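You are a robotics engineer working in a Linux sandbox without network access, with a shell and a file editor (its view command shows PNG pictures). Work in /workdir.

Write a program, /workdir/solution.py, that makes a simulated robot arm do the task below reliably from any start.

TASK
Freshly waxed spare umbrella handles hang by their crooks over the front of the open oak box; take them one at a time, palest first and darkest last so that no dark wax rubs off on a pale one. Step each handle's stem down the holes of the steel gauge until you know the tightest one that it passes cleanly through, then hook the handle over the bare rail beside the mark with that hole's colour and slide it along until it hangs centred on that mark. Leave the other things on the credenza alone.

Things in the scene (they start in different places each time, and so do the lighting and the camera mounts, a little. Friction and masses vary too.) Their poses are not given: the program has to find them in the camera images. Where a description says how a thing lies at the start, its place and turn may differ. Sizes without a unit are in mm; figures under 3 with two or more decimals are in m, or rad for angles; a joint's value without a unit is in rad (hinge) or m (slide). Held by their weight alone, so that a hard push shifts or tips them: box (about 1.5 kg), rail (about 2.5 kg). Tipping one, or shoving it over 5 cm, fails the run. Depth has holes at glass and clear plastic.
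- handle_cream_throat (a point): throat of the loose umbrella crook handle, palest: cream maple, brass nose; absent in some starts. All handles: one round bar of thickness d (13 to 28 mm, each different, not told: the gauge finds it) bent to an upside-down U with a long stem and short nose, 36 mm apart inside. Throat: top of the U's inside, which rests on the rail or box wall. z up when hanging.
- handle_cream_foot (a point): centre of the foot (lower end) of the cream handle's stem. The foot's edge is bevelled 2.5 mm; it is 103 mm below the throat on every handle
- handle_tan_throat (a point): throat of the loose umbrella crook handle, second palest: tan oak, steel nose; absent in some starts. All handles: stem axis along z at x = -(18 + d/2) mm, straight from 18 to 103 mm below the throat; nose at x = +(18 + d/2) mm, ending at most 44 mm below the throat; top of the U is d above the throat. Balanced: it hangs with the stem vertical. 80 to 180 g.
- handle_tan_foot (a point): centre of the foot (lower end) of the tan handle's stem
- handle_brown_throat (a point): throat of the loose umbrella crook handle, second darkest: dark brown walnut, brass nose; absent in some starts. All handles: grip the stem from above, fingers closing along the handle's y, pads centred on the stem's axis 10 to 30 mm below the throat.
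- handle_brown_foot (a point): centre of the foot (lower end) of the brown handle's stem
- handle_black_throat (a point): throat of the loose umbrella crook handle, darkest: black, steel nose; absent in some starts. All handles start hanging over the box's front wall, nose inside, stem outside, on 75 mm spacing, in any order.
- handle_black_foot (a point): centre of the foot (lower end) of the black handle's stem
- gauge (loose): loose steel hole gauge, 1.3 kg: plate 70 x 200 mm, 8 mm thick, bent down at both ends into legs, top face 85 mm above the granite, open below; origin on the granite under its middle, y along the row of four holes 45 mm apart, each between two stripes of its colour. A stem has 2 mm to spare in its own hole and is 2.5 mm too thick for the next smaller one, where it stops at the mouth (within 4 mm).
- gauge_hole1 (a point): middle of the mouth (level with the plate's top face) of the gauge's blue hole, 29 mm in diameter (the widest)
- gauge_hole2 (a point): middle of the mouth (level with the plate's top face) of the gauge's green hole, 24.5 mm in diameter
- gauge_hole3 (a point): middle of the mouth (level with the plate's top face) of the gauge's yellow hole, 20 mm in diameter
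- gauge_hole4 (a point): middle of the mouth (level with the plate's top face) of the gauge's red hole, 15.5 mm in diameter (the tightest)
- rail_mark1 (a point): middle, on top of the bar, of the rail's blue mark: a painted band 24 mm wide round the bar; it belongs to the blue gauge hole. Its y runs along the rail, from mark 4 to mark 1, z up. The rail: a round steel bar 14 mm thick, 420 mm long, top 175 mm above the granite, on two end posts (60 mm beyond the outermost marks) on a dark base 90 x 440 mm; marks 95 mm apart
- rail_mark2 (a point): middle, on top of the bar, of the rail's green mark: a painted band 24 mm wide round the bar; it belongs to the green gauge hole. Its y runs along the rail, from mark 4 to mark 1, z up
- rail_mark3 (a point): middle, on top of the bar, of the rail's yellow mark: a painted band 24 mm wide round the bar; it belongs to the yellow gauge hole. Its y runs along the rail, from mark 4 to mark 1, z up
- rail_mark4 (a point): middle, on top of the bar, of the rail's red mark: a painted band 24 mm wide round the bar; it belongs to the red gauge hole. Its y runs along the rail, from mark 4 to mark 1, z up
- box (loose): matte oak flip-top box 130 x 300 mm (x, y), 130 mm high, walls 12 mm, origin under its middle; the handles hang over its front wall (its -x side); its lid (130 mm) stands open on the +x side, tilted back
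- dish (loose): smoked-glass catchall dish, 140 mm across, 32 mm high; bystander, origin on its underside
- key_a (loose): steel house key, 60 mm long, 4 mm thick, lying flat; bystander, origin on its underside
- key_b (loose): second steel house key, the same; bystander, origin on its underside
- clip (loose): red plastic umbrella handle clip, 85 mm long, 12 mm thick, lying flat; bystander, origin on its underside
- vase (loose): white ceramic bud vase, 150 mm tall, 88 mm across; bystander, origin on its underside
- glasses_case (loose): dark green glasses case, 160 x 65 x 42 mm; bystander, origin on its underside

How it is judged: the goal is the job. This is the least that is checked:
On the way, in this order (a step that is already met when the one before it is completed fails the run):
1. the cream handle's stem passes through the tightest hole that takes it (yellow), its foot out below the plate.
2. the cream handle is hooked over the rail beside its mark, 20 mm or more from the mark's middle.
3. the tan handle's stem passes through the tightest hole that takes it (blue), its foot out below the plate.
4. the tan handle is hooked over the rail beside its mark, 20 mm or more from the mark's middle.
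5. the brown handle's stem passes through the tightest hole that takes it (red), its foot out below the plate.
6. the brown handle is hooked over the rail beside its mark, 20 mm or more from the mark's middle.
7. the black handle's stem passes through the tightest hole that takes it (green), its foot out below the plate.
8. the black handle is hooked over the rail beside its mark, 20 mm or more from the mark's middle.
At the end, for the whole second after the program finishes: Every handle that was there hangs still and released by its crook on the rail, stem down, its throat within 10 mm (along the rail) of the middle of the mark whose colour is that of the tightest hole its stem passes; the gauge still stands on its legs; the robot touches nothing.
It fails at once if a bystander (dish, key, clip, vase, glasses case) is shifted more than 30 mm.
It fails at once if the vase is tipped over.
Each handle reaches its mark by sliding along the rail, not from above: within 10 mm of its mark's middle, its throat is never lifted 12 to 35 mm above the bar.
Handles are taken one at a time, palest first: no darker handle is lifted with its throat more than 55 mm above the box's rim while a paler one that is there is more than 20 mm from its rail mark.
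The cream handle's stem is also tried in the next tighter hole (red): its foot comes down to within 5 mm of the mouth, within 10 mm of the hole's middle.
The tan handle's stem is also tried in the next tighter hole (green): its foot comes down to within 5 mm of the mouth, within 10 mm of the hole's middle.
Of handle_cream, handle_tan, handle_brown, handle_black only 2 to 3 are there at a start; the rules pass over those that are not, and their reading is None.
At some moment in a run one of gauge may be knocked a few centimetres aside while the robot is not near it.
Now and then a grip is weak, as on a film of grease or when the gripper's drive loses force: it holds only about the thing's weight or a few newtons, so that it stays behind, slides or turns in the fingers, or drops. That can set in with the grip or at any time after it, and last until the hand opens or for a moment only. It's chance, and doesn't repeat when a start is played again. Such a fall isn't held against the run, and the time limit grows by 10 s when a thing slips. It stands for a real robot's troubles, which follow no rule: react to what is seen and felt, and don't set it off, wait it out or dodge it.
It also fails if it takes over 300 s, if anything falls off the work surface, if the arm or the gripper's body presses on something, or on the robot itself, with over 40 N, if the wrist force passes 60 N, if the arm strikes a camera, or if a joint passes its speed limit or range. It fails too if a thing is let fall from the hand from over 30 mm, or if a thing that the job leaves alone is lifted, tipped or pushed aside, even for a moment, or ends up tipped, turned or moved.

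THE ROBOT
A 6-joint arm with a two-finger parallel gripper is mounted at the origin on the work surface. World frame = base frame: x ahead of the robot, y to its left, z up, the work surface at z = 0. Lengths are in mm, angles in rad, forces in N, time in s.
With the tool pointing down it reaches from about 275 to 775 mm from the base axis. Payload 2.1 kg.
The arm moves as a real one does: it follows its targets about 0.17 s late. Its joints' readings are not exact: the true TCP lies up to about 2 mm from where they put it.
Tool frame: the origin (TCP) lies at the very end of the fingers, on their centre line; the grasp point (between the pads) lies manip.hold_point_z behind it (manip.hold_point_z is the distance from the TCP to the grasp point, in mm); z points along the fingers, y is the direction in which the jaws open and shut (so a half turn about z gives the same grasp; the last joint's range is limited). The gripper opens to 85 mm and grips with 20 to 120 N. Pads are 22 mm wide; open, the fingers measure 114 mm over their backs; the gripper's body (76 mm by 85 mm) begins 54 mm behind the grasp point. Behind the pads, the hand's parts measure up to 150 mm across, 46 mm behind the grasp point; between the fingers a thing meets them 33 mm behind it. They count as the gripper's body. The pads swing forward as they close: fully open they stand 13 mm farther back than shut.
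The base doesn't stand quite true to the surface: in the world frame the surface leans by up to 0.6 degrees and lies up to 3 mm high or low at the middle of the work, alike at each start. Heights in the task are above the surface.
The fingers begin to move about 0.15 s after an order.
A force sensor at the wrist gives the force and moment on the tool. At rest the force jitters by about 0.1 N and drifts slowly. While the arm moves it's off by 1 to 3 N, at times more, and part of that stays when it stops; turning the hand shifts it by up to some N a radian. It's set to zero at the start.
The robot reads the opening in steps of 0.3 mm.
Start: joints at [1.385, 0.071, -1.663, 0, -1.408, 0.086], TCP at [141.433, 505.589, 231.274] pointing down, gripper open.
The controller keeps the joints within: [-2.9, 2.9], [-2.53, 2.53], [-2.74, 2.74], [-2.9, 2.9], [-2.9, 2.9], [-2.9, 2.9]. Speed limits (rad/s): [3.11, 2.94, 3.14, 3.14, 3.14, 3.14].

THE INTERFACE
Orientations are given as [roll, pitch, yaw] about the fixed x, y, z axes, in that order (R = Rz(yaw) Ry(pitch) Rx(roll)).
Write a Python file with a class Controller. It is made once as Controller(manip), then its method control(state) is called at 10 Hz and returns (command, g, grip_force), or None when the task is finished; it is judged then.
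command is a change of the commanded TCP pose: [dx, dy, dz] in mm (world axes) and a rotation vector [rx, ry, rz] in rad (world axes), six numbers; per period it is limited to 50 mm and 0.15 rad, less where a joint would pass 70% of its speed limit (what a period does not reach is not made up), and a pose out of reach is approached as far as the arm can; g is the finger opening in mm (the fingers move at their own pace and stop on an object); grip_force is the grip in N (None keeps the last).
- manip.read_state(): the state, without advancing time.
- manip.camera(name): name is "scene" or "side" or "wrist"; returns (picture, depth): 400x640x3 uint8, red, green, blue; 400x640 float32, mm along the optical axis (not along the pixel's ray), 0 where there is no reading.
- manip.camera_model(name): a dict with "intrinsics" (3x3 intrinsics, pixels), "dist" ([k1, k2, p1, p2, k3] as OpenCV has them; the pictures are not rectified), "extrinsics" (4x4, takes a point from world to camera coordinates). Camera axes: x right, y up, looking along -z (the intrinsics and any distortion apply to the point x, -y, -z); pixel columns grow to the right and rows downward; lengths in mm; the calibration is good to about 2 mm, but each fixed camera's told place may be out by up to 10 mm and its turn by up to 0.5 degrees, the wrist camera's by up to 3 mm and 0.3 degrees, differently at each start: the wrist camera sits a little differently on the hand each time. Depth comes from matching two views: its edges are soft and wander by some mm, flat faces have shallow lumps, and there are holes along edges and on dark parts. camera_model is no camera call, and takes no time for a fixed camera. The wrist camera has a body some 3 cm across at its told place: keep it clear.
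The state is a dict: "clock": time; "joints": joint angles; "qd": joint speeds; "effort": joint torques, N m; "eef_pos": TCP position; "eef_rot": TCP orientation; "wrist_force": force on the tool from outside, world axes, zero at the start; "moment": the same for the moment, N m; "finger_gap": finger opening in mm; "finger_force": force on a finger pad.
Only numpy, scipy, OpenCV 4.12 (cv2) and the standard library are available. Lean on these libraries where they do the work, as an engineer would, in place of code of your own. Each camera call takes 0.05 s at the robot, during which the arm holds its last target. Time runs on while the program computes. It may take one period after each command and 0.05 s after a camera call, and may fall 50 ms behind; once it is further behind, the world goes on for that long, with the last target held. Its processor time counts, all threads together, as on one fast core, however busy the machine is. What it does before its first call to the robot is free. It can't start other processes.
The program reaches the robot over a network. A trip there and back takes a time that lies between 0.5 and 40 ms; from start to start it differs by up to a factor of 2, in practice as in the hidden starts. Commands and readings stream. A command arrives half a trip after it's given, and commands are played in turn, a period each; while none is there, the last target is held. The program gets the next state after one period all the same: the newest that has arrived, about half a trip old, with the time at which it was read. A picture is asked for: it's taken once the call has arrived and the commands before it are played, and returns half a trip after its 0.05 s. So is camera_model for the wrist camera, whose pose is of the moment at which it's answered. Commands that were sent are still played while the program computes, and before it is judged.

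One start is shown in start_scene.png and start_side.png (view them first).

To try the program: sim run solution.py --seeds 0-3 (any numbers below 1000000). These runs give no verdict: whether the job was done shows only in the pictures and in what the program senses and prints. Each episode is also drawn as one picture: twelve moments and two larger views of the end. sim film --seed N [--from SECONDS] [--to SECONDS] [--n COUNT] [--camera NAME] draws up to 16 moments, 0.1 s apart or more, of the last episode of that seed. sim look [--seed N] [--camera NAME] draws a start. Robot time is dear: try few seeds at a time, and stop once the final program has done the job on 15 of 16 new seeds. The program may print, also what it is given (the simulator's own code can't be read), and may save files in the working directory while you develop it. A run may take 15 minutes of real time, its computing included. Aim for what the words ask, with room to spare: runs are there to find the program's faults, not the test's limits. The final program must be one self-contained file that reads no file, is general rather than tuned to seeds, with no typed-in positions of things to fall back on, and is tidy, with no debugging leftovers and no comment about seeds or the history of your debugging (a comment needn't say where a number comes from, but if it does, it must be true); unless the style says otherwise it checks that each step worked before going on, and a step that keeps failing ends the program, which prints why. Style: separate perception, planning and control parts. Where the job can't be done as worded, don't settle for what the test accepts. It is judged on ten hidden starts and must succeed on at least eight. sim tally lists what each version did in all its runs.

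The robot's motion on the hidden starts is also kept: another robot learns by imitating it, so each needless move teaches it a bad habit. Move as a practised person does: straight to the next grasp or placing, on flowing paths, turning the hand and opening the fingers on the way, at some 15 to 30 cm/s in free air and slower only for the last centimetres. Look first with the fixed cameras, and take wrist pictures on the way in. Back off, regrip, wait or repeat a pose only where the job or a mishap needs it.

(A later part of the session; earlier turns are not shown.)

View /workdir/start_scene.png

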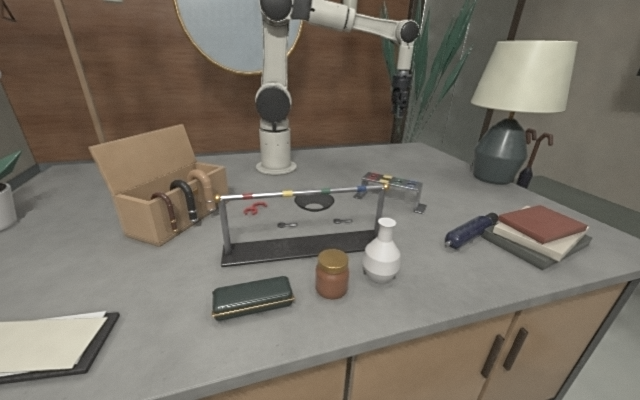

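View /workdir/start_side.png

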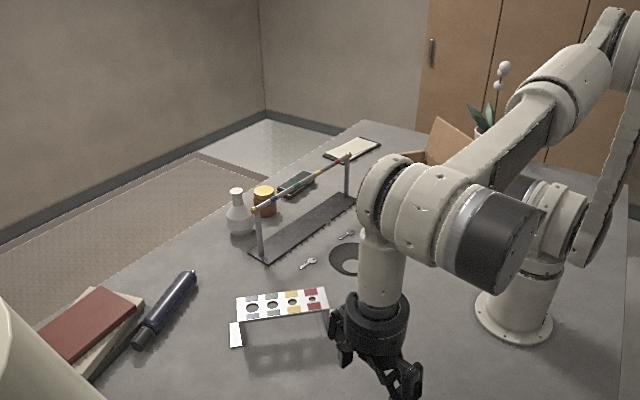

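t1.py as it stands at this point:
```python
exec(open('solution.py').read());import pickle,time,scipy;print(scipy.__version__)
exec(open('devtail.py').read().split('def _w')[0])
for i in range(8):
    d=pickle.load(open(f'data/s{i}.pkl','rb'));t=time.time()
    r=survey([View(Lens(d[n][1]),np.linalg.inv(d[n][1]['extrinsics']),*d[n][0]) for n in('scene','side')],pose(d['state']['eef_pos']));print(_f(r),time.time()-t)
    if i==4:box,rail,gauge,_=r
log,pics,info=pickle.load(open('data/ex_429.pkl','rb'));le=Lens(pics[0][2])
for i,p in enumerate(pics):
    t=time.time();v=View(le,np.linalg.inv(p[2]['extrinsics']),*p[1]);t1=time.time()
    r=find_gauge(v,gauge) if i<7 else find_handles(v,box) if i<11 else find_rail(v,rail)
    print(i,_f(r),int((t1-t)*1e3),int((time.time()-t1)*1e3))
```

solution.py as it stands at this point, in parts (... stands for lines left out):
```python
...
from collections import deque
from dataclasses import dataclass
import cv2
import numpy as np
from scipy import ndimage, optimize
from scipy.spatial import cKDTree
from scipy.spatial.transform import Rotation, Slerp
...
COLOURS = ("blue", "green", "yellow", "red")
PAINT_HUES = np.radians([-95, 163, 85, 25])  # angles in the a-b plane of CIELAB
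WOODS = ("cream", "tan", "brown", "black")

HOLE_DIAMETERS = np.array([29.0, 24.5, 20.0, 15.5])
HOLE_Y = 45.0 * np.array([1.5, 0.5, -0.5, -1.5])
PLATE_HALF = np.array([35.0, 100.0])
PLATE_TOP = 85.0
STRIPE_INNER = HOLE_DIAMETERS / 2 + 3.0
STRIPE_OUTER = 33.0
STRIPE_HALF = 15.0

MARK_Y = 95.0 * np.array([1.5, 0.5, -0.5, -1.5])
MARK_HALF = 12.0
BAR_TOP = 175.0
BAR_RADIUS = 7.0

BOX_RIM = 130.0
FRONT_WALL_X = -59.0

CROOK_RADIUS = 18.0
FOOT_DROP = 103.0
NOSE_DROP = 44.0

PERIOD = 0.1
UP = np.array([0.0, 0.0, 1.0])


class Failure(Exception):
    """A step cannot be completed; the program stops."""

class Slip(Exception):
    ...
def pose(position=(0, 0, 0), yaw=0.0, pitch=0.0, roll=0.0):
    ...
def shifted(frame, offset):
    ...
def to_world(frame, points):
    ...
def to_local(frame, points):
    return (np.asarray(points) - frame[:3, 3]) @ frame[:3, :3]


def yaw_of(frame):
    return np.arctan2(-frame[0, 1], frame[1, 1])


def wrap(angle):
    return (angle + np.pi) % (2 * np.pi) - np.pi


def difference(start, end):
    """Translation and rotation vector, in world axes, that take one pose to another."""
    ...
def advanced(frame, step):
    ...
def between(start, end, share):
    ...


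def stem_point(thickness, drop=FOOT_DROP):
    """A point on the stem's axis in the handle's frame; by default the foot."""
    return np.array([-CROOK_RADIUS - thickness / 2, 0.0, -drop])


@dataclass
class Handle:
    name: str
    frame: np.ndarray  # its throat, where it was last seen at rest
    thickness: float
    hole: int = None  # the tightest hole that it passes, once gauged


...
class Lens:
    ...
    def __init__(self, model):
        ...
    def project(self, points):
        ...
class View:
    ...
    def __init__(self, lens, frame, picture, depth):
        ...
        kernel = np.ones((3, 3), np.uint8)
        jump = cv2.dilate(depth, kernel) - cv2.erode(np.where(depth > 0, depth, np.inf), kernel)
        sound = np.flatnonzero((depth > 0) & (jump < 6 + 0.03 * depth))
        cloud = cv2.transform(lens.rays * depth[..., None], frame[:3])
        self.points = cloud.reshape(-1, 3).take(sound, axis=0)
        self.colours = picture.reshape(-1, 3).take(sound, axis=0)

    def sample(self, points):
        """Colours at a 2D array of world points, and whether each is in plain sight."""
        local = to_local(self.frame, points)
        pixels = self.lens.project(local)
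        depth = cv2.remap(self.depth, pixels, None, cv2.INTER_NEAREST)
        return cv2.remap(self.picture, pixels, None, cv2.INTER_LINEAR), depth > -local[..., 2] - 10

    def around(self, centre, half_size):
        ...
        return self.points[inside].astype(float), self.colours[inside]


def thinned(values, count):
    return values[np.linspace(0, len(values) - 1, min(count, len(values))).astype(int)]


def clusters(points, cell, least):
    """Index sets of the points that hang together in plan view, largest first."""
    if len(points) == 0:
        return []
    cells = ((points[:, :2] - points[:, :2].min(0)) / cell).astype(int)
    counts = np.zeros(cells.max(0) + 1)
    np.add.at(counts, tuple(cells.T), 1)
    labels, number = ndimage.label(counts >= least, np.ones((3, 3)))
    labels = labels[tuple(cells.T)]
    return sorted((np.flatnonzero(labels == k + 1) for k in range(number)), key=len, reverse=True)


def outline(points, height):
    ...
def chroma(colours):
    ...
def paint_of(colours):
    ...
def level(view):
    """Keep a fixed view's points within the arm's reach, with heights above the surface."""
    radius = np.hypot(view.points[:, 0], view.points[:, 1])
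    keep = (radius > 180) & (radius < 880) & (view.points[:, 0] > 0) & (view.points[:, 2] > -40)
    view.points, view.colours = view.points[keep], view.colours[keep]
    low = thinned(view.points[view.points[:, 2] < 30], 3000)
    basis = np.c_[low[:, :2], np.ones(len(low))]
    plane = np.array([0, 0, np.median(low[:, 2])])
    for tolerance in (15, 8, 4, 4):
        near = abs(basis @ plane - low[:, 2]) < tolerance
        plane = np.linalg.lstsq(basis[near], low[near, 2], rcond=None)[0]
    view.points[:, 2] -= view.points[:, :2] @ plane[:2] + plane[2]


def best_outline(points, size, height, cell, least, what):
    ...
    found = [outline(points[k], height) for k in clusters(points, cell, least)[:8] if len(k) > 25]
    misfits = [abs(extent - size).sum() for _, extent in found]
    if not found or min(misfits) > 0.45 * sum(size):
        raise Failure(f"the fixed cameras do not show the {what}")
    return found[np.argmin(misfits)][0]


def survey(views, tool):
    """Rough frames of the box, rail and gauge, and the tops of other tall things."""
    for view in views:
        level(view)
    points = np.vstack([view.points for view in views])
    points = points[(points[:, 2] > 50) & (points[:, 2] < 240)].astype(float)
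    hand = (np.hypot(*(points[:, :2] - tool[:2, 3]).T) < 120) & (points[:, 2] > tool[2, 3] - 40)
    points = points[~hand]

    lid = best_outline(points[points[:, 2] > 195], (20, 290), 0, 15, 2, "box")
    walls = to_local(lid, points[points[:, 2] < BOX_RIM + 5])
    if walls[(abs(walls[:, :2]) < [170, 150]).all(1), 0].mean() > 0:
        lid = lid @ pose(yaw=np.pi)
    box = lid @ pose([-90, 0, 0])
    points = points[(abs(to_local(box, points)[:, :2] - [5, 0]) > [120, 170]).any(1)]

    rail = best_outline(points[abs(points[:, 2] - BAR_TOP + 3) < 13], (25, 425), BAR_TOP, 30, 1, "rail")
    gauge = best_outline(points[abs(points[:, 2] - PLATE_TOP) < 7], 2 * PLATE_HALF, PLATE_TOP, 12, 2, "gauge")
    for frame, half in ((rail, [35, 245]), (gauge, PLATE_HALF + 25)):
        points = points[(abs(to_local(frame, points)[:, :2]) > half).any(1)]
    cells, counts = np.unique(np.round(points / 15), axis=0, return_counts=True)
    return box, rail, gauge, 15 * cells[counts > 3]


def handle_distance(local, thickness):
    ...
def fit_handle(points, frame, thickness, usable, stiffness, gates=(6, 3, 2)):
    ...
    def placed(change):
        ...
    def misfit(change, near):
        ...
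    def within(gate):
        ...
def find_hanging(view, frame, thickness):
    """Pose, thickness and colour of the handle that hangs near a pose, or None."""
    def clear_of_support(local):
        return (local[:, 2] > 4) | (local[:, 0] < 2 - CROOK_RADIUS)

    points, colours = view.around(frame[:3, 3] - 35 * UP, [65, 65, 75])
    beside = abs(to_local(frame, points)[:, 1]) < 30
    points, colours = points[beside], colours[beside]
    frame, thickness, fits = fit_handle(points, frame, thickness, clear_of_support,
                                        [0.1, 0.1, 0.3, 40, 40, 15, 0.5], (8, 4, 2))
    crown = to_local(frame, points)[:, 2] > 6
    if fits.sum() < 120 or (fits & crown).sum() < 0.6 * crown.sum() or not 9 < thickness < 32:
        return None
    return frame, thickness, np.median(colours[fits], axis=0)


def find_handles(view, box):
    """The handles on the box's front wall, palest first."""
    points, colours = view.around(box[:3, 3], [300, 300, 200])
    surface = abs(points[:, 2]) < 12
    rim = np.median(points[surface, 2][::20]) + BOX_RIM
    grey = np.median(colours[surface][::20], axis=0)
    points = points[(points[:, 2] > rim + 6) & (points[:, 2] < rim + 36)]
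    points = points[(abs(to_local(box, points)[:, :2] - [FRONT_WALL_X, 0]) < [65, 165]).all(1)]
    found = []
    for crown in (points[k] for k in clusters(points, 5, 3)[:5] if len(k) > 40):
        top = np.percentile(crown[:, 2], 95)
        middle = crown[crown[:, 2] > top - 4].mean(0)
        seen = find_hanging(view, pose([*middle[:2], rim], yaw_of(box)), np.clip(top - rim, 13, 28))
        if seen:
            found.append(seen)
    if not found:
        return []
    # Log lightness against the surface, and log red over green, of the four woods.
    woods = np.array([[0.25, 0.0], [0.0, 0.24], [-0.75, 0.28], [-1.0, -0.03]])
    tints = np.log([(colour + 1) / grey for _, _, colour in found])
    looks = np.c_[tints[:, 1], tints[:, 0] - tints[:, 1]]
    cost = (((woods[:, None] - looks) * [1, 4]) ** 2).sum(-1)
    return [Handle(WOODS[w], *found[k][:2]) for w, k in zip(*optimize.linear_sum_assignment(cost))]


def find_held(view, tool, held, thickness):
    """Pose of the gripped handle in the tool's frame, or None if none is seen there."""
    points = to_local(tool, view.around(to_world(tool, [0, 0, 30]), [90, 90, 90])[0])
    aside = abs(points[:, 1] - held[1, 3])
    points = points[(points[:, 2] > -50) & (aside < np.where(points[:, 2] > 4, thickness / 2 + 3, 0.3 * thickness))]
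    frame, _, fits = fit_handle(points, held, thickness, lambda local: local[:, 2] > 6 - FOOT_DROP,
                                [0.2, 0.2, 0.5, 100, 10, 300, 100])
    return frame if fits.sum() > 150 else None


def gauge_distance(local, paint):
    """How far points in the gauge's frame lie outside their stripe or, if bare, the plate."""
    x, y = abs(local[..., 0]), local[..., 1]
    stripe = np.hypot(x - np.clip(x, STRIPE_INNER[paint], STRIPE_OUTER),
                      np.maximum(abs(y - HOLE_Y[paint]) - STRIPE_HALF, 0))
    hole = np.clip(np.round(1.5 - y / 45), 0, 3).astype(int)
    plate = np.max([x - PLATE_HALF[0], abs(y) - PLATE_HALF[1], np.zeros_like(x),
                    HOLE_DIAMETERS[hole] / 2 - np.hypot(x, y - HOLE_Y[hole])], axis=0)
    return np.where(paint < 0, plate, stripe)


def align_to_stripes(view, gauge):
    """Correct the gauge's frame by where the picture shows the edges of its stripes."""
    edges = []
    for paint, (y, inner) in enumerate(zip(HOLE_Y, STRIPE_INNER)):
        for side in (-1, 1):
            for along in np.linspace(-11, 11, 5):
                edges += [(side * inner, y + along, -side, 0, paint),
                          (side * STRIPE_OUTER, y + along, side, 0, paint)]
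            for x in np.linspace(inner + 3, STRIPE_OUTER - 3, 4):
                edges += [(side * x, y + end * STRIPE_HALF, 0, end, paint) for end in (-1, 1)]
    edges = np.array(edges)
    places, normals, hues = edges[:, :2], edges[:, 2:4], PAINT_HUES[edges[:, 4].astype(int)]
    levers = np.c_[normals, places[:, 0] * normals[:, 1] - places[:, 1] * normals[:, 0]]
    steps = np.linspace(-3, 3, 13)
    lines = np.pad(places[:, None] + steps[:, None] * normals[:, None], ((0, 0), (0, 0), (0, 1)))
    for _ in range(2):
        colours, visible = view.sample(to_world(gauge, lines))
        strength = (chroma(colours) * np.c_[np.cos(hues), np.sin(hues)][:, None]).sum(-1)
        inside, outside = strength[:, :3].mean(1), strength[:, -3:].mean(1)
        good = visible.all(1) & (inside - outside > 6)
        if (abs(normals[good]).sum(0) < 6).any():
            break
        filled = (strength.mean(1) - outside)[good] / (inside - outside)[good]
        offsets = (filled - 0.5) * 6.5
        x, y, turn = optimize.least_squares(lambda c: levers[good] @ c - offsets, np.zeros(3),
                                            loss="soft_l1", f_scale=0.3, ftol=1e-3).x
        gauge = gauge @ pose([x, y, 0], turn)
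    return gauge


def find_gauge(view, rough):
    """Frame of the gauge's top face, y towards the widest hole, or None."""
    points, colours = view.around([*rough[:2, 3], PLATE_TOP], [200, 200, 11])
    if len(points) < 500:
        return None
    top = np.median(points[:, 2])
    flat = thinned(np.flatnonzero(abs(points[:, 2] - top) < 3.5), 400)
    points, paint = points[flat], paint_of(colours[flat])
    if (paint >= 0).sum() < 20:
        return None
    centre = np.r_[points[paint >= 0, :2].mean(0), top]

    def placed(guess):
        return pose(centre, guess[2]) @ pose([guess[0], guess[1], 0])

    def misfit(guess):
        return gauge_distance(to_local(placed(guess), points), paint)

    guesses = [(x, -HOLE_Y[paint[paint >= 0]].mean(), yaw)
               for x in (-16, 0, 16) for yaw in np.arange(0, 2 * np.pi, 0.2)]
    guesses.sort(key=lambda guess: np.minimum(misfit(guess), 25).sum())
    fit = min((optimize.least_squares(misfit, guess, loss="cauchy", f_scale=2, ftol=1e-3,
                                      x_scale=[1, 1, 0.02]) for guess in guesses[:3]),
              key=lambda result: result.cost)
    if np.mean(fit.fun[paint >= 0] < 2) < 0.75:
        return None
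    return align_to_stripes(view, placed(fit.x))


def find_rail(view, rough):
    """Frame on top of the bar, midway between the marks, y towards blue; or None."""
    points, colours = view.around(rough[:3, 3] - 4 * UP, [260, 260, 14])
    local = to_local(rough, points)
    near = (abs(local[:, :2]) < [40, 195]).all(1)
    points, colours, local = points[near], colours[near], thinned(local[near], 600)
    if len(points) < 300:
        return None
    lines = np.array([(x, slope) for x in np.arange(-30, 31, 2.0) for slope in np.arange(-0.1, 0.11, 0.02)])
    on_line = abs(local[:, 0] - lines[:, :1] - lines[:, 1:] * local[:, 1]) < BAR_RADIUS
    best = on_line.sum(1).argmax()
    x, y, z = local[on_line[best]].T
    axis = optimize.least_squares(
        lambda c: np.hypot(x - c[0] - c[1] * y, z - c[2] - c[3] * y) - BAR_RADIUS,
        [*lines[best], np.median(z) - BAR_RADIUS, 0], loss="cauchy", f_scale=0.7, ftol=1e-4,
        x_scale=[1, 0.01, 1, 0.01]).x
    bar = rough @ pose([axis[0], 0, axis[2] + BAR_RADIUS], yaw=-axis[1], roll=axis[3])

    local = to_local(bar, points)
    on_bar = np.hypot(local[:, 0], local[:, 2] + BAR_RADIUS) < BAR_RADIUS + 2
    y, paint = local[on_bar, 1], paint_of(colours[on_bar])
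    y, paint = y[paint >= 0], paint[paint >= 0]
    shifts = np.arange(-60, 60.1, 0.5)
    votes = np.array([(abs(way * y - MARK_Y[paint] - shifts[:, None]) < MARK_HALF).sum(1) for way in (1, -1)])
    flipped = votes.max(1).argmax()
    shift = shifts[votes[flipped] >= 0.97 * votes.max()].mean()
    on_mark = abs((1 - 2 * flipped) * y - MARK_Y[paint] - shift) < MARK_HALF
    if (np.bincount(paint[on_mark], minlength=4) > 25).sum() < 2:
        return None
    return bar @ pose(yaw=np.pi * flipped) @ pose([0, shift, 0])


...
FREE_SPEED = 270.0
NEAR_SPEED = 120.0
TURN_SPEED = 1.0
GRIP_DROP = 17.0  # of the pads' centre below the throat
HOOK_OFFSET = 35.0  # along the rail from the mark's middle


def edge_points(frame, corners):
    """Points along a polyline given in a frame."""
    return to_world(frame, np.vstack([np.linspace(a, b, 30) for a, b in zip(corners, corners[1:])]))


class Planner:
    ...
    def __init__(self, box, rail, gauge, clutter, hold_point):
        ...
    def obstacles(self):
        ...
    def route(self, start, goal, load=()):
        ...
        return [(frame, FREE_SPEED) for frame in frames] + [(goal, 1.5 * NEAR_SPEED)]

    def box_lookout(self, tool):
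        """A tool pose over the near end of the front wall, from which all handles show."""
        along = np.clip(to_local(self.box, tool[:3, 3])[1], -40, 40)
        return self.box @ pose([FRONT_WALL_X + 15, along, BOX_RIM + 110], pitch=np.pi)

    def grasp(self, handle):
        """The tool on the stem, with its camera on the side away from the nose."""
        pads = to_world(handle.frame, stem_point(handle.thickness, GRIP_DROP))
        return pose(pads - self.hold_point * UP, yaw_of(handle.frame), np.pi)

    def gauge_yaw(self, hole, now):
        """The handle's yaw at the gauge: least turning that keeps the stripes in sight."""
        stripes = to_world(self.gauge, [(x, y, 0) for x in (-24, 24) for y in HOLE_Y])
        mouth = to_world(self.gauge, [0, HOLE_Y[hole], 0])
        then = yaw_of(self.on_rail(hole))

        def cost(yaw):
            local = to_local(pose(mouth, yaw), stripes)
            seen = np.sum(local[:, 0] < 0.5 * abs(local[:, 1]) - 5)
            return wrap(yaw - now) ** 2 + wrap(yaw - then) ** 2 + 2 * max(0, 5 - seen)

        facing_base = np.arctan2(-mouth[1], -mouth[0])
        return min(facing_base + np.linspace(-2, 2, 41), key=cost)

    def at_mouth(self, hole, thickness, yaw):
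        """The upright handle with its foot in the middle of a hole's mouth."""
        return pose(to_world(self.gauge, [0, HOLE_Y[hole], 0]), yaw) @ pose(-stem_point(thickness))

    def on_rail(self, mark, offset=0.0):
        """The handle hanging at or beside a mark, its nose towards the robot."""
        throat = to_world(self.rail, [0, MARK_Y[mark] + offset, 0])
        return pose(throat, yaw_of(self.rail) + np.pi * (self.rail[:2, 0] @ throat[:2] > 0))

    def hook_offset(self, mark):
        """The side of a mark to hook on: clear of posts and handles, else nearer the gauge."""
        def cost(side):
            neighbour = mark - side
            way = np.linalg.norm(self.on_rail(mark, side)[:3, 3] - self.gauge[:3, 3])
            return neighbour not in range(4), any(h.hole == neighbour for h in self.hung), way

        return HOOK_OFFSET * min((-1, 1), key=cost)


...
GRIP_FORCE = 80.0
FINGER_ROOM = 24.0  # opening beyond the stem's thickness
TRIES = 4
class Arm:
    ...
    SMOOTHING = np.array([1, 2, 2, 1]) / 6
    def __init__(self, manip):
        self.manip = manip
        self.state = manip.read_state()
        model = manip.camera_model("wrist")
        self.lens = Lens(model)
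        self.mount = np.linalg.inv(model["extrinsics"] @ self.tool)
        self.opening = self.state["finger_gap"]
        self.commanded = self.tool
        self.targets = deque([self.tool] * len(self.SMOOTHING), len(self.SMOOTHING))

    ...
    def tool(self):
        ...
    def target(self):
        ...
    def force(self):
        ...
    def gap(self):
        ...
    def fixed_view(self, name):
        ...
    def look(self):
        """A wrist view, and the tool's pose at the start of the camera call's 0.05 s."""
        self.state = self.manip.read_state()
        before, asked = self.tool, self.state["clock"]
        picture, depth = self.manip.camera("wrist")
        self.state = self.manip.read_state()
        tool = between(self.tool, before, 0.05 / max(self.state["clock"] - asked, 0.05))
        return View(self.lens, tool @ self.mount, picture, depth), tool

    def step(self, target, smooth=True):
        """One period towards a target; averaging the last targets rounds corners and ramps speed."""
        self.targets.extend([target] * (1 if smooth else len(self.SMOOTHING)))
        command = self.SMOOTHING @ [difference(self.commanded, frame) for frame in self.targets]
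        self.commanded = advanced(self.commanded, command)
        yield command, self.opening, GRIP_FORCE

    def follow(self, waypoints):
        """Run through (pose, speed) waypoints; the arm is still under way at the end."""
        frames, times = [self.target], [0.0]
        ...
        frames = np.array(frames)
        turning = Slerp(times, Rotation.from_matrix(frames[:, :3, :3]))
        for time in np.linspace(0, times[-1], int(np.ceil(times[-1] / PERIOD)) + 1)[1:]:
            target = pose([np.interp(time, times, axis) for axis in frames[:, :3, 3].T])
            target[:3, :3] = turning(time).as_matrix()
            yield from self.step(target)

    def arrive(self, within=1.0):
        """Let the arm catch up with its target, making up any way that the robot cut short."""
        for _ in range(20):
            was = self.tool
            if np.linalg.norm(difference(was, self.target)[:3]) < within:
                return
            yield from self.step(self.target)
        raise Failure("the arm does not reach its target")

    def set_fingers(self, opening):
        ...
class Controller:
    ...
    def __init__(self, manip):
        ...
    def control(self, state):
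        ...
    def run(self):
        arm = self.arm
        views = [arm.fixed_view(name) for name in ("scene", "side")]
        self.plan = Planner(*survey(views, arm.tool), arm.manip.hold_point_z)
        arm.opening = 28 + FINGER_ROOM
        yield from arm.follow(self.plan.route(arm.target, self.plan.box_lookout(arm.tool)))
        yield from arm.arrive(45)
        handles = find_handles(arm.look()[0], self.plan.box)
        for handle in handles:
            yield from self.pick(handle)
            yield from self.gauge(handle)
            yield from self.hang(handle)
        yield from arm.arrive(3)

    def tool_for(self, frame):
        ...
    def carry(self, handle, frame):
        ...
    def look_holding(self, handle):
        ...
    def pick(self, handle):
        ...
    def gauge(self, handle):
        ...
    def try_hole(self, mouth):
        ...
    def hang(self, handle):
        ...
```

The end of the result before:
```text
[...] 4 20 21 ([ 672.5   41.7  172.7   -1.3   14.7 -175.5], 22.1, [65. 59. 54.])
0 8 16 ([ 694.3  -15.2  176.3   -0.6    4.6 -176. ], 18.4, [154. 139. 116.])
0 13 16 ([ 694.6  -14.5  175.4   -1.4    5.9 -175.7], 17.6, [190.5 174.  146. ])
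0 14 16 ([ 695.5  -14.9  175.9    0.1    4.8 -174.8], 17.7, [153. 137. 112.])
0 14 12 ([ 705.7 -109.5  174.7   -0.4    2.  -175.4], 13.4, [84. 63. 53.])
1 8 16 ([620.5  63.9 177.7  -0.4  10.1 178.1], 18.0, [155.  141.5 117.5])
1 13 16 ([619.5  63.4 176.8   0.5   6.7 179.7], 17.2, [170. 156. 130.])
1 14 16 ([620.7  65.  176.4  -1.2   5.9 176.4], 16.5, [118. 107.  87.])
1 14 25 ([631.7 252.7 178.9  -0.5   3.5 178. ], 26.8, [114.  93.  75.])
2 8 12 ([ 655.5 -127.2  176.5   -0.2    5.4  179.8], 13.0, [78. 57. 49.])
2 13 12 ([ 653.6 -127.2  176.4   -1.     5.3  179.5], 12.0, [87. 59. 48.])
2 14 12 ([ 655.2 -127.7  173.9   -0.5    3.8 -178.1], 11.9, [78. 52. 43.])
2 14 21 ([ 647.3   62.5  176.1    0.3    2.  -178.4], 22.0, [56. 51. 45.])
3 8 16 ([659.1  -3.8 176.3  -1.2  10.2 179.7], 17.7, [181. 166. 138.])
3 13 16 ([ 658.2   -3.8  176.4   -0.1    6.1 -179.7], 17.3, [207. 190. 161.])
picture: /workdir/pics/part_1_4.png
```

```bash
cd /workdir; cat > ed1.py <<'E'
s=open('solution.py').read()
def rep(a,b):
    global s
    assert s.count(a)==1,(s.count(a),a)
    s=s.replace(a,b)
def cut(a,b,new):
    global s
    i=s.index(a);j=s.index(b,i) if b else len(s)
    s=s[:i]+new+s[j:]
rep("NOSE_DROP = 44.0\n","NOSE_DROP = 44.0\nRAIL_TILT = 0.097  # pitch at which a handle was seen to come to rest on the round bar\n")
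rep('''def wrap(angle):''','''def pitch_of(frame):
    """A handle's turn about its y, positive with the nose down."""
    return np.arctan2(-frame[2, 0], frame[2, 2])


def wrap(angle):''')
rep('''@dataclass
''','''def handle_shift(one, other, thickness):
    """The farthest that throat or foot lie apart in two poses of a handle."""
    ends = [np.zeros(3), stem_point(thickness)]
    return np.linalg.norm(to_world(one, ends) - to_world(other, ends), axis=1).max()


@dataclass
''')
rep('''    def sample(self, points):''','''    def keep(self, mask):
        self.points, self.colours = self.points.compress(mask, 0), self.colours.compress(mask, 0)

    def drop_hand(self, tool, gap):
        """Leave out the points on the gripper, but not those between its fingers."""
        x, y, z = cv2.transform(self.points[None], np.linalg.inv(tool)[:3])[0].T
        hand = (z < 2) & (abs(x) < 28) & (abs(y) < np.where(z < -35, 80, gap / 2 + 20))
        self.keep(~hand | ((abs(y) < gap / 2 - 3.5) & (z > -66)))

    def sample(self, points):''')
rep('''    keep = (radius > 180) & (radius < 880) & (view.points[:, 0] > 0) & (view.points[:, 2] > -40)
    view.points, view.colours = view.points[keep], view.colours[keep]
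''','''    view.keep((radius > 180) & (radius < 880) & (view.points[:, 0] > 0) & (view.points[:, 2] > -40))
''')
rep('''def clusters(points''','''def robust_fit(misfit, start, noise, scales):
    """Least squares in which misfits beyond the noise count for little."""
    def tempered(values):
        residuals = misfit(values) / noise
        return np.sign(residuals) * np.sqrt(np.log1p(residuals ** 2))

    start = np.asarray(start, float)
    fit = optimize.least_squares(lambda change: tempered(start + change), np.zeros(len(start)),
                                 method="lm", ftol=1e-3, x_scale=scales)
    return start + fit.x, fit.cost


def clusters(points''')
cut("def survey(","    lid = best",'''def towards_blue(frame, half_size, places, points, colours):
    """The frame, turned about if the paints on it run against their places along y."""
    local = to_local(frame, points)
    on_it = (abs(local) < half_size).all(1)
    paint = paint_of(colours[on_it])
    agreement = np.sum((local[on_it, 1] * places[paint])[paint >= 0])
    return frame @ pose(yaw=np.pi * (agreement < 0))


def survey(views, tool):
    """Rough frames of the box, rail and gauge, and points on the other tall things."""
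    for view in views:
        level(view)
        x, y, z = view.points.T
        hand = (np.hypot(x - tool[0, 3], y - tool[1, 3]) < 120) & (z > tool[2, 3] - 40)
        view.keep((z > 50) & (z < 240) & ~hand)
    points = np.vstack([view.points for view in views]).astype(float)
    cloud = points, np.vstack([view.colours for view in views])

''')
rep("    return box, rail, gauge, 15 * cells[counts > 3]","""    return (box, towards_blue(rail, [25, 175, 18], MARK_Y, *cloud),
            towards_blue(gauge, [50, 110, 10], HOLE_Y, *cloud), 15 * cells[counts > 3])""")
rep('''    crown = to_local(frame, points)[:, 2] > 6
''','''    crown = (abs(to_local(frame, points) - [0, 0, 20]) < [35, 18, 14]).all(1)
''')
rep("not 9 < thickness < 32","not 10.5 < thickness < 31")
cut("def find_handles","    found = []",'''def find_handles(view, box):
    """The handles on the box's front wall, palest first; none if part of it is hidden."""
    crowns = np.linspace([FRONT_WALL_X, -125, BOX_RIM + 30], [FRONT_WALL_X, 125, BOX_RIM + 30], 100)
    hidden = ~view.sample(to_world(box, crowns)[None])[1][0]
    if ndimage.binary_erosion(hidden, iterations=3).any():
        return []
    points, colours = view.around(box[:3, 3], [300, 300, 200])
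    surface = np.flatnonzero(abs(points[:, 2]) < 12)[::20]
    rim = np.median(points[surface, 2]) + BOX_RIM
    grey = np.median(colours[surface], axis=0)
    points = points[(points[:, 2] > rim + 6) & (points[:, 2] < rim + 36)]
    points = points[(abs(to_local(box, points)[:, :2] - [FRONT_WALL_X, 0]) < [40, 150]).all(1)]
''')
rep('''        middle = crown[crown[:, 2] > top - 4].mean(0)
''','''        middle = np.median(crown[crown[:, 2] > top - 4], axis=0)
''')
rep('''        if seen:
            found''','''        if seen and all(np.linalg.norm((seen[0] - other[0])[:3, 3]) > 30 for other in found):
            found''')
cut("def find_held","def gauge_distance",'''def search_grip_plane(points, held, thickness):
    """The pose in the plane between the pads whose outer contour meets the most points."""
    points = thinned(points, 80).astype(np.float32)
    x, z = np.mgrid[-60:31:3, -40:61:3].reshape(2, -1, 1).astype(np.float32)
    best = []
    for pitch in np.pi + np.arange(-0.6, 2.0, 0.08):
        dx, dz = points[:, 0] - x, points[:, 2] - z
        cos, sin = np.float32([np.cos(pitch), np.sin(pitch)])
        across, up = dx * cos - dz * sin, dx * sin + dz * cos
        off = abs(np.hypot(across, np.maximum(up, 0)) - CROOK_RADIUS - thickness)
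        off[CROOK_RADIUS - up > np.where(across < 0, FOOT_DROP, NOSE_DROP)] = np.inf
        cost = np.minimum(off, 5).sum(1)
        best.append((cost.min(), x[cost.argmin(), 0], z[cost.argmin(), 0], pitch))
    _, x, z, pitch = min(best)
    return pose([x, held[1, 3], z], pitch=pitch) @ pose([0, 0, CROOK_RADIUS])


def find_held(view, tool, held, thickness):
    """Pose of the gripped handle in the tool's frame, or None if none is seen there."""
    points = to_local(tool, view.around(to_world(tool, [0, 0, 30]), [110, 110, 100])[0])
    points = points[abs(points[:, 1]) < thickness / 2 + 5]
    middle = (abs(points[:, 1]) < 3) & (np.hypot(points[:, 0], points[:, 2] + 15) < 60)
    if middle.sum() < 100:
        return None

    def refined(guess):
        frame, _, fits = fit_handle(points, guess, thickness, lambda local: local[:, 2] > 6 - FOOT_DROP,
                                    [0.1, 0.2, 0.1, 100, 5, 300, 100])
        return fits[middle].mean(), frame

    share, frame = refined(held)
    if share < 0.9:
        share, frame = max((share, frame), refined(search_grip_plane(points[middle], held, thickness)),
                           key=lambda result: result[0])
    return frame if share > 0.6 else None


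''')
cut("        x, y, turn = optimize","        gauge = gauge @",'''        (x, y, turn), _ = robust_fit(lambda c: levers[good] @ c - offsets, [0, 0, 0], 0.5, [1, 1, 0.02])
''')
cut("    fit = min((optimize","def find_rail",'''    best, _ = min((robust_fit(misfit, guess, 2, [1, 1, 0.02]) for guess in guesses[:3]),
                  key=lambda result: result[1])
    if np.mean(misfit(best)[paint >= 0] < 2) < 0.75:
        return None
    return align_to_stripes(view, placed(best))


''')
cut("    axis = optimize","    bar = rough",'''    axis, _ = robust_fit(lambda c: np.hypot(x - c[0] - c[1] * y, z - c[2] - c[3] * y) - BAR_RADIUS,
                         [*lines[best], np.median(z) - BAR_RADIUS, 0], 0.7, [1, 0.01, 1, 0.01])
''')
cut("    def grasp(self","    def gauge_yaw",'''    def grasp(self, handle):
        """The tool on the stem, camera away from the nose, leaning so as to be upright at the rail."""
        pads = to_world(handle.frame, stem_point(handle.thickness, GRIP_DROP))
        lean = np.clip(pitch_of(handle.frame) - RAIL_TILT, -0.2, 0.03)
        return pose(pads, yaw_of(handle.frame), np.pi + lean) @ pose([0, 0, self.hold_point])

''')
cut("    def on_rail","    def hook_offset",'''    def on_rail(self, mark, offset=0.0, tilt=RAIL_TILT):
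        """The handle resting on the bar at or beside a mark, its nose towards the robot."""
        top = to_world(self.rail, [0, MARK_Y[mark] + offset, 0])
        yaw = yaw_of(self.rail) + np.pi * (self.rail[:2, 0] @ top[:2] > 0)
        return pose(top - CROOK_RADIUS * UP, yaw, tilt) @ pose([0, 0, CROOK_RADIUS])

    def is_on_rail(self, frame):
        crook = to_local(self.rail, to_world(frame, [0, 0, -CROOK_RADIUS]))
        return np.hypot(crook[0], crook[2] + BAR_RADIUS) < CROOK_RADIUS

    def way_to_mark(self, frame, mark):
        return MARK_Y[mark] - to_local(self.rail, frame[:3, 3])[1]

    def parking(self, handle):
        """Mark and offset of bare rail on which to regrip, clear of handles and the likely mark."""
        taken = [MARK_Y[other.hole] for other in self.hung] + [MARK_Y[likely_hole(handle)]]
        midway = (MARK_Y[1] - MARK_Y[0]) / 2
        return max(range(3), key=lambda mark: min(abs(MARK_Y[mark] + midway - taken))), midway

''')
rep('''def edge_points''','''def likely_hole(handle):
    """The hole at which to start gauging, by the thickness felt between the fingers."""
    return max(np.sum(HOLE_DIAMETERS > handle.thickness) - 1, 0)


def edge_points''')
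rep("FRONT_WALL_X + 15, along","FRONT_WALL_X + 25, along")
rep("TRIES = 4\n","PAD_GIVE = 1.5  # the opening reads this much less than the thickness gripped\nTRIES = 4\n")
rep('''        self.commanded = self.tool
''','''        self.least_gap = None  # a narrower opening means that the load has gone
        self.commanded = self.tool
''')
rep('''        return View(self.lens, tool @ self.mount, picture, depth), tool
''','''        view = View(self.lens, tool @ self.mount, picture, depth)
        view.drop_hand(tool, self.gap)
        return view, tool
''')
rep('''        yield command, self.opening, GRIP_FORCE
''','''        yield command, self.opening, GRIP_FORCE
        if self.least_gap is not None and self.gap < self.least_gap:
            self.least_gap = None
            raise Slip("it left the fingers")
''')
cut("    def arrive(",None,'''    def wait(self, periods):
        for _ in range(periods):
            yield from self.step(self.target)

    def arrive(self, within):
        """Let the arm catch up with its target."""
        for _ in range(20):
            if np.linalg.norm(difference(self.tool, self.target)[:3]) < within:
                return
            was = self.tool
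            yield from self.step(self.target)
            if np.linalg.norm(difference(was, self.tool)[:3]) < 0.1:
                within = max(within, 4)
        raise Failure("the arm does not reach its target")

    def set_fingers(self, opening):
        """Open or close the fingers and wait until they stand."""
        self.opening, self.least_gap = opening, None
        for period in range(20):
            was = self.gap
            yield from self.step(self.target)
            if period >= 2 and (abs(self.gap - was) < 0.4 or abs(self.gap - opening) < 6 < opening):
                return

    def feel_down(self, level, beyond, limit):
        """Lower through a level at which contact is due, giving way to side forces.

        Tells whether the tool got `beyond` past it before the upward force passed the limit.
        """
        rest = self.force
        for _ in range(150):
            force = self.force - rest
            side = np.linalg.norm(force[:2])
            depth = level - self.tool[2, 3]
            if force[2] > limit + min(side, limit):
                yield from self.step(shifted(self.target, (self.tool - self.target)[2, 3] * UP), smooth=False)
                return False
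            if depth > beyond:
                return True
            give = np.clip(0.04 * force[:2], -0.4, 0.4) * (side > 1.2)
            down = 0.2 if force[2] > 2.5 else 0.7 if depth < 3.5 else 3.0
            yield from self.step(shifted(self.target, [*give, -down]), smooth=False)
        return False

    def slide(self, way, rest):
        """Move along a support, keeping a light pressure on it."""
        periods = int(np.linalg.norm(way) / 5) + 3
        for share in np.diff(1 - np.cos(np.linspace(0, np.pi, periods + 1))) / 2:
            rise = np.clip(0.025 * ((self.force - rest)[2] - 2), -0.05, 0.3)
            yield from self.step(shifted(self.target, share * way + rise * UP), smooth=False)
        yield from self.arrive(2)


class Controller:
    """The job, step by step; each step is checked by touch or in a wrist picture."""

    def __init__(self, manip):
        self.arm = Arm(manip)
        self.plan = None
        self.held = None  # the gripped handle's pose in the tool's frame
        self.slipped = 0.0  # how far it has moved in this grip
        self.job = self.run()

    def control(self, state):
        self.arm.state = state
        try:
            return next(self.job, None)
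        except Failure as failure:
            print(f"Stopped: {failure}.")
            return None

    def run(self):
        arm = self.arm
        views = [arm.fixed_view(name) for name in ("scene", "side")]
        self.plan = Planner(*survey(views, arm.tool), arm.manip.hold_point_z)
        handles = yield from self.inspect_box()
        for handle in handles:
            yield from self.sort(handle)
            self.plan.hung.append(handle)
            print(f"The {handle.name} handle hangs {abs(self.plan.way_to_mark(handle.frame, handle.hole)):.1f}"
                  f" mm from the middle of the {COLOURS[handle.hole]} mark.")
        if not (yield from self.watch_settle(handles[-1])):
            raise Failure("the last handle is not seen to hang still")

    def inspect_box(self):
        arm, plan = self.arm, self.plan
        arm.opening = HOLE_DIAMETERS[0] + FINGER_ROOM
        yield from arm.follow(plan.route(arm.target, plan.box_lookout(arm.tool)))
        for attempt in range(TRIES):
            if attempt > 1:
                yield from arm.follow([(arm.target @ pose([-12, 0, -25]), NEAR_SPEED)])
            yield from arm.arrive(3 if attempt else 40)
            handles = find_handles(arm.look()[0], plan.box)
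            if len(handles) >= 2:
                return handles
        raise Failure("fewer than two handles are seen on the box")

    def sort(self, handle):
        """Take one handle to its mark, taking it up again wherever a slip has left it."""
        for _ in range(TRIES):
            try:
                rest = yield from self.grip(handle)
                if handle.hole is None or not self.plan.is_on_rail(handle.frame):
                    yield from self.lift(handle)
                    if handle.hole is None:
                        yield from self.gauge(handle)
                    rest = yield from self.hook(handle, handle.hole, self.plan.hook_offset(handle.hole))
                    if self.slipped > 5:
                        raise Slip("it has moved in the fingers")
                way = self.plan.way_to_mark(self.arm.target @ self.held, handle.hole)
                yield from self.arm.slide(way * self.plan.rail[:3, 1], rest)
                yield from self.release(handle)
                if self.plan.is_on_rail(handle.frame) and abs(self.plan.way_to_mark(handle.frame, handle.hole)) < 5:
                    return
            except Slip as slip:
                print(f"The {handle.name} handle needs a new grip: {slip}.")
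                yield from self.recover(handle)
        raise Failure(f"the {handle.name} handle is not on its mark after {TRIES} grips")

    def tool_for(self, frame):
        return frame @ np.linalg.inv(self.held)

    def carry(self, handle, frame):
        foot = stem_point(handle.thickness)
        load = to_world(self.held, [foot, [-foot[0], 0, -NOSE_DROP], [-foot[0], 0, 0]])
        yield from self.arm.follow(self.plan.route(self.arm.target, self.tool_for(frame), load))

    def look_holding(self, handle):
        """A wrist view, which also tells how the handle now sits in the fingers."""
        view, tool = self.arm.look()
        held = find_held(view, tool, self.held, handle.thickness)
        if held is None:
            raise Slip("it is not seen in the fingers")
        moved = handle_shift(held, self.held, handle.thickness)
        self.slipped += moved * (moved > 2)
        self.held = held
        return view

    def look_hanging(self, handle):
        """Tells whether the handle is seen about where it should hang, and notes its pose."""
        seen = find_hanging(self.arm.look()[0], handle.frame, handle.thickness)
        if seen:
            handle.frame = seen[0]
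        return bool(seen)

    def watch_settle(self, handle):
        """Tells whether the handle is seen to hang still, waiting for a swing to die down."""
        yield from self.arm.arrive(2)
        still = missed = 0
        for _ in range(80):
            before = handle.frame
            seen = self.look_hanging(handle)
            still = still + 1 if seen and handle_shift(before, handle.frame, handle.thickness) < 1 else 0
            missed = 0 if seen else missed + 1
            if still == 2 or missed == 8:
                break
            yield from self.arm.wait(1)
        return still == 2

    def grip(self, handle):
        """Close the fingers on a hanging handle; gives the force felt just before."""
        arm, plan = self.arm, self.plan
        arm.opening = handle.thickness + FINGER_ROOM
        grasp = plan.grasp(handle)
        if np.linalg.norm(difference(arm.target, grasp)[:2]) > 15:
            yield from arm.follow(plan.route(arm.target, shifted(grasp, 110 * UP))
                                  + [(shifted(grasp, 78 * UP), NEAR_SPEED)])
        if not self.look_hanging(handle) and not (yield from self.watch_settle(handle)):
            raise Slip("it is not where it was seen")
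        grasp = plan.grasp(handle)
        yield from arm.follow([(shifted(grasp, 60 * UP), NEAR_SPEED), (grasp, NEAR_SPEED)])
        yield from arm.arrive(8)
        rest = arm.force
        yield from arm.set_fingers(0)
        self.held = np.linalg.inv(grasp) @ handle.frame
        if abs(arm.gap + PAD_GIVE - handle.thickness) > 4:
            raise Slip("the fingers did not close on its stem")
        handle.thickness = arm.gap + PAD_GIVE * min(arm.state["finger_force"] / GRIP_FORCE, 1)
        arm.least_gap = arm.gap / 2
        self.slipped = 0.0
        return rest

    def lift(self, handle):
        """Raise the handle, and see that it came along while its nose is still over its support."""
        yield from self.arm.follow([(shifted(self.arm.target, 60 * UP), 1.5 * NEAR_SPEED)])
        self.look_holding(handle)
        if self.slipped > 8:
            raise Slip("it did not rise with the fingers")
        self.slipped = 0.0

    def sight_gauge(self, handle):
        gauge = find_gauge(self.look_holding(handle), self.plan.gauge)
        if abs(wrap(pitch_of(self.held) - np.pi)) > 0.5:
            raise Slip("it has turned in the fingers")
        if gauge is not None:
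            self.plan.gauge = gauge
        return gauge is not None

    def line_up(self, handle, hole, yaw):
        """Hover until one picture shows the stem upright over the hole."""
        arm, plan = self.arm, self.plan
        height = 14
        for _ in range(TRIES):
            mouth = self.tool_for(plan.at_mouth(hole, handle.thickness, yaw))
            above = np.clip((arm.target - mouth)[2, 3], height, height + 16)
            yield from arm.follow([(shifted(mouth, rise * UP), NEAR_SPEED) for rise in (above, height)])
            yield from arm.arrive(2.5)
            slipped = self.slipped
            if not self.sight_gauge(handle):
                height += 30
            elif slipped > 0 and self.slipped > slipped:
                raise Slip("it keeps moving in the fingers")
            elif handle_shift(shifted(plan.at_mouth(hole, handle.thickness, yaw), height * UP),
                              arm.tool @ self.held, handle.thickness) < 8:
                return
        raise Failure("the stem cannot be lined up with the gauge")

    def try_hole(self, handle, hole, yaw):
        """Lower the stem into a hole and raise it again; tells whether the foot came out below."""
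        arm, plan = self.arm, self.plan
        mouth = self.tool_for(plan.at_mouth(hole, handle.thickness, yaw))
        yield from arm.follow([(shifted(mouth, 12 * UP), NEAR_SPEED), (shifted(mouth, 2 * UP), 50)])
        yield from arm.arrive(2.5)
        went_down = yield from arm.feel_down(mouth[2, 3], 12, 3.5)
        if went_down or (mouth - arm.tool)[2, 3] > 3.5:
            self.look_holding(handle)
        depth = -to_local(plan.gauge, to_world(arm.target @ self.held, stem_point(handle.thickness)))[2]
        yield from arm.follow([(shifted(arm.target, (depth + 20) * UP), 80)])
        return went_down and depth > PLATE_THICKNESS + 6

    def gauge(self, handle):
        """Step the stem down the holes, from the likely one, until one stops it or none is left."""
        plan = self.plan
        hole = likely_hole(handle)
        yaw = plan.gauge_yaw(hole, yaw_of(handle.frame))
        yield from self.carry(handle, shifted(plan.at_mouth(hole, handle.thickness, yaw), 50 * UP))
        self.sight_gauge(handle)
        for _ in range(TRIES):
            yield from self.line_up(handle, hole, yaw)
            while hole < len(COLOURS) and (yield from self.try_hole(handle, hole, yaw)):
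                print(f"The {handle.name} handle passes the {COLOURS[hole]} hole.")
                hole += 1
            if hole < len(COLOURS):
                print(f"The {handle.name} handle stops at the {COLOURS[hole]} hole.")
            if hole > likely_hole(handle):
                handle.hole = hole - 1
                return
        raise Failure(f"the {handle.name} handle does not enter a hole that is wider than it")

    def hook(self, handle, mark, offset):
        """Lower the crook on to the bar beside a mark; gives the force felt just before."""
        arm, plan = self.arm, self.plan

        def resting():
            in_upright_hand = wrap(pitch_of(self.held) - np.pi)
            return plan.on_rail(mark, offset, max(RAIL_TILT, in_upright_hand - 0.05))

        yield from self.carry(handle, shifted(resting(), 130 * UP))
        for attempt in range(TRIES):
            yield from arm.arrive(2 if attempt else 30)
            rail = find_rail(self.look_holding(handle), plan.rail)
            if rail is not None:
                break
            yield from arm.follow([(arm.target @ pose([-15, 0, -5]), NEAR_SPEED)])
        else:
            raise Failure("the rail's marks are not seen")
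        plan.rail = rail
        seat = self.tool_for(resting())
        centred = shifted(seat, (CROOK_RADIUS - BAR_RADIUS) * UP)
        entry = shifted(centred, 48 * resting()[:3, 2])
        above = shifted(entry, max((arm.target - entry)[2, 3] - 15, 0) * UP)
        yield from arm.follow([(above, FREE_SPEED), (entry, FREE_SPEED), (centred, NEAR_SPEED),
                               (shifted(seat, 3 * UP), 60)])
        yield from arm.arrive(2.5)
        rest = arm.force
        if (yield from arm.feel_down(seat[2, 3], 3.5, 1.5)):
            self.look_holding(handle)
            raise Slip("the bar is not felt under its crook")
        return rest

    def release(self, handle):
        """Let go, rise clear and see where the handle hangs."""
        arm = self.arm
        handle.frame = self.plan.at_rest(arm.tool @ self.held)
        yield from arm.set_fingers(handle.thickness + FINGER_ROOM)
        clear = handle.frame[2, 3] + 55 - arm.target[2, 3]
        yield from arm.follow([(shifted(arm.target, max(clear, 0) * UP), 1.5 * NEAR_SPEED)])
        if not self.look_hanging(handle) and not (yield from self.watch_settle(handle)):
            raise Slip("it does not hang where it was let go")

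    def put_down(self, handle):
        """Rest a badly held handle on the support it is still over, or else on the rail."""
        arm, plan = self.arm, self.plan
        yield from arm.arrive(3)
        self.look_holding(handle)
        now = plan.at_rest(arm.tool @ self.held)
        way = difference(now, handle.frame)[:3]
        if np.linalg.norm(way[:2]) < 25 and abs(way[2]) < 65:
            seat = shifted(arm.target, way)
            yield from arm.follow([(shifted(arm.target, [*way[:2], 0]), NEAR_SPEED),
                                   (shifted(seat, min(5, -way[2]) * UP), 60)])
            yield from arm.arrive(3)
        elif not plan.is_on_rail(now):
            spot = plan.parking(handle) if handle.hole is None else (handle.hole, plan.hook_offset(handle.hole))
            yield from self.hook(handle, *spot)

    def recover(self, handle):
        """After a slip, get the handle hanging still and free at a known pose."""
        if self.arm.least_gap is None:
            yield from self.arm.set_fingers(handle.thickness + FINGER_ROOM)
        else:
            try:
                yield from self.put_down(handle)
            except Slip:
                pass
            yield from self.release(handle)
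        if not (yield from self.watch_settle(handle)):
            raise Failure("lost")
''')
rep("PLATE_TOP = 85.0\n","PLATE_TOP = 85.0\nPLATE_THICKNESS = 8.0\n")
rep('''    def way_to_mark''','''    def at_rest(self, frame):
        """The pose into which a hooked handle swings when it is let go."""
        crook = to_world(frame, [0, 0, -CROOK_RADIUS])
        return pose(crook, yaw_of(frame), RAIL_TILT * self.is_on_rail(frame)) @ pose([0, 0, CROOK_RADIUS])

    def way_to_mark''')
open('solution.py','w').write(s)
E
python3 ed1.py; python3 t1.py; cat > t4.py <<'E'
exec(open('h.py').read())
rng=np.random.default_rng(0)
for s in (0,1,2):
  L=load(s)
  for n,i,a,txt in L['calls']:
    v=vw(L,i);tool=v.frame@np.linalg.inv(MOUNT)
    if n=='find_handles':v.drop_hand(tool,52);print(_f(find_handles(v,*a)))
    if n=='find_held':
        v.drop_hand(tool,a[2]);t=time.time();r0=find_held(v,a[0],a[1],a[2]+1.5);t1=time.time()
        r=find_held(v,a[0],a[1]@pose([rng.uniform(-15,15),0,rng.uniform(-25,25)],pitch=rng.uniform(-.5,.5)),a[2]+1.5)
        print(s,i,_f(r0),r is not None and round(handle_shift(r,r0,a[2]),1),int((t1-t)*1e3),int((time.time()-t1)*1e3))
E
python3 t4.py
```

```text
1.16.1
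([ 493.4 -210.9    0.     0.     0.   -94. ], [690.   34.1 175.    0.    0.    7.2], [436.8 186.2  85.    0.    0.   46.8], (229, 3)) 0.280240535736084
([ 500.1 -227.1    0.     0.     0.   -83.5], [626.1 113.  175.    0.    0.   -2.5], [ 386.5  282.9   85.     0.     0.  -121.7], (210, 3)) 0.11417889595031738
([ 398.  -285.7    0.     0.     0.  -123.4], [651.8  21.  175.    0.    0.    2.3], [366.6 404.6  85.    0.    0.  -49.6], (212, 3)) 0.11833906173706055
([ 396.2 -257.3    0.     0.     0.  -132. ], [657.   46.2 175.    0.    0.    4.4], [391.6 320.7  85.    0.    0.   56.5], (218, 3)) 0.12130045890808105
([ 429.2 -335.6    0.     0.     0.  -148.1], [678.7  -9.1 175.    0.    0.    6.9], [ 382.   345.8   85.     0.     0.  -113. ], (215, 3)) 0.11577987670898438
([ 389.6 -379.5    0.     0.     0.  -145.5], [683.  -48.8 175.    0.    0.    6. ], [382.3 238.   85.    0.    0.   31. ], (196, 3)) 0.12604570388793945
([ 491.8 -375.1    0.     0.     0.  -110.7], [534.1  49.  175.    0.    0.    5.7], [557.8 371.2  85.    0.    0.   65.4], (218, 3)) 0.12853240966796875
([ 491.9 -330.9    0.     0.     0.  -128.6], [603.8   8.  175.    0.    0.    5.8], [519.3 359.5  85.    0.    0.  160.8], (196, 3)) 0.12890195846557617
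0 [ 384.1  347.5   85.9    0.     0.  -112.9] 11 48
1 [ 384.6  349.2   86.     0.     0.  -112.7] 11 52
2 [ 384.8  349.3   86.1    0.     0.  -112.7] 10 54
3 [ 388.5  344.1   86.3    0.     0.  -112.7] 9 50
4 [ 390.6  341.5   86.3    0.     0.  -112.7] 9 60
5 [ 388.3  344.5   86.4    0.     0.  -112.6] 7 58
6 [ 385.1  350.    86.4    0.     0.  -112.7] 7 51
7 (cream([ 526.6 -406.7  128.5   -0.1    1.5 -151.9], 16.6), tan([ 487.7 -341.   129.2   -0.7    0.5 -148.6], 25.9), black([ 407.4 -208.9  130.1   -1.    -0.2 -148.8], 21.9)) 10 72
8 () 9 1
9 () 10 1
10 (cream([ 525.8 -407.3  127.7    0.1   -0.2 -152. ], 17.4), tan([ 486.  -341.7  128.6   -1.2    0.  -149. ], 26.4), black([ 406.  -209.8  130.2   -1.     0.1 -148.3], 21.8)) 11 73
11 [679.3  -5.5 172.4   0.5   0.    6. ] 8 14
12 [679.6  -5.5 172.4   0.5   0.    6. ] 8 17
13 [679.1  -0.3 172.7   0.3   0.    5.8] 6 10
(cream([ 602.9 -176.2  130.8   -1.2    1.3  -91.7], 16.9), brown([ 522.7 -170.6  131.2   -0.6    0.9  -96. ], 12.9))
0 4 [ -27.4    1.2  -33.6  179.5   -0.8 -180. ] 0.2 23 81
0 5 [ -27.5    1.2  -33.9  179.5   -0.9 -180. ] 0.1 17 102
0 6 [-27.6   1.1 -33.8 179.6  -0.9 180. ] 0.0 20 21
0 7 [-27.4   1.3 -33.6 179.6  -0.7 180. ] 0.1 17 95
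0 10 [ -24.9    1.5  -35.6  179.3   -0.5 -180. ] 0.4 23 104
0 11 [-25.2   1.2 -35.6 179.7  -0.9 180. ] 0.3 19 87
0 12 [-25.3   1.2 -35.9 179.6  -0.9 180. ] 0.0 17 20
0 13 [-25.2   1.  -35.7 179.8  -0.8 180. ] 14.6 17 25
(cream([ 442.3 -177.   133.1   -0.2    1.1  -83.8], 17.6), tan([ 524.1 -166.9  132.8   -0.7    0.8  -82.2], 25.9))
1 4 [ -27.9   -2.   -35.  -179.8   -0.7  180. ] 0.2 20 99
1 5 [ -27.7   -2.   -35.  -179.7   -0.5  180. ] 0.1 26 31
1 6 [ -27.8   -2.1  -35.1 -179.7   -0.6  179.9] 0.1 22 78
1 7 [ -27.8   -2.2  -35.1 -179.4   -0.6  179.9] 0.1 20 27
1 10 [-32.   -2.1 -34.9 179.9  -0.2 180. ] 0.1 25 99
1 11 [ -32.1   -2.1  -35.  -180.    -0.3  180. ] 0.0 17 21
1 12 [ -32.1   -2.   -34.9 -179.9   -0.4  180. ] 0.0 18 19
1 13 [ -32.1   -2.1  -35.  -179.8   -0.3  180. ] 1.5 17 20
(brown([ 510.8 -316.8  132.7   -0.6    1.  -122.7], 11.8), black([ 386.  -234.   132.9    0.1    0.7 -127.5], 22.0))
2 4 [ -25.3    0.7  -34.8  179.2   -0.1 -180. ] 0.2 21 138
2 5 [ -25.3    0.5  -34.8  179.4   -0.3 -180. ] 0.2 17 93
2 6 [ -25.1    0.6  -34.7  179.4    0.  -180. ] 0.1 17 22
2 7 [ -25.2    0.6  -34.7  179.6   -0.2 -180. ] 0.2 16 76
2 10 [ -30.2    0.2  -33.4  179.8    0.4 -180. ] 0.3 22 28
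2 11 [ -30.1    0.3  -33.2  179.8    0.6 -180. ] 0.0 18 22
2 12 [ -30.3    0.3  -33.5  179.9    0.2 -180. ] 0.1 19 95
2 13 [ -30.2    0.3  -33.3  179.8    0.4 -179.9] 0.0 19 81
```

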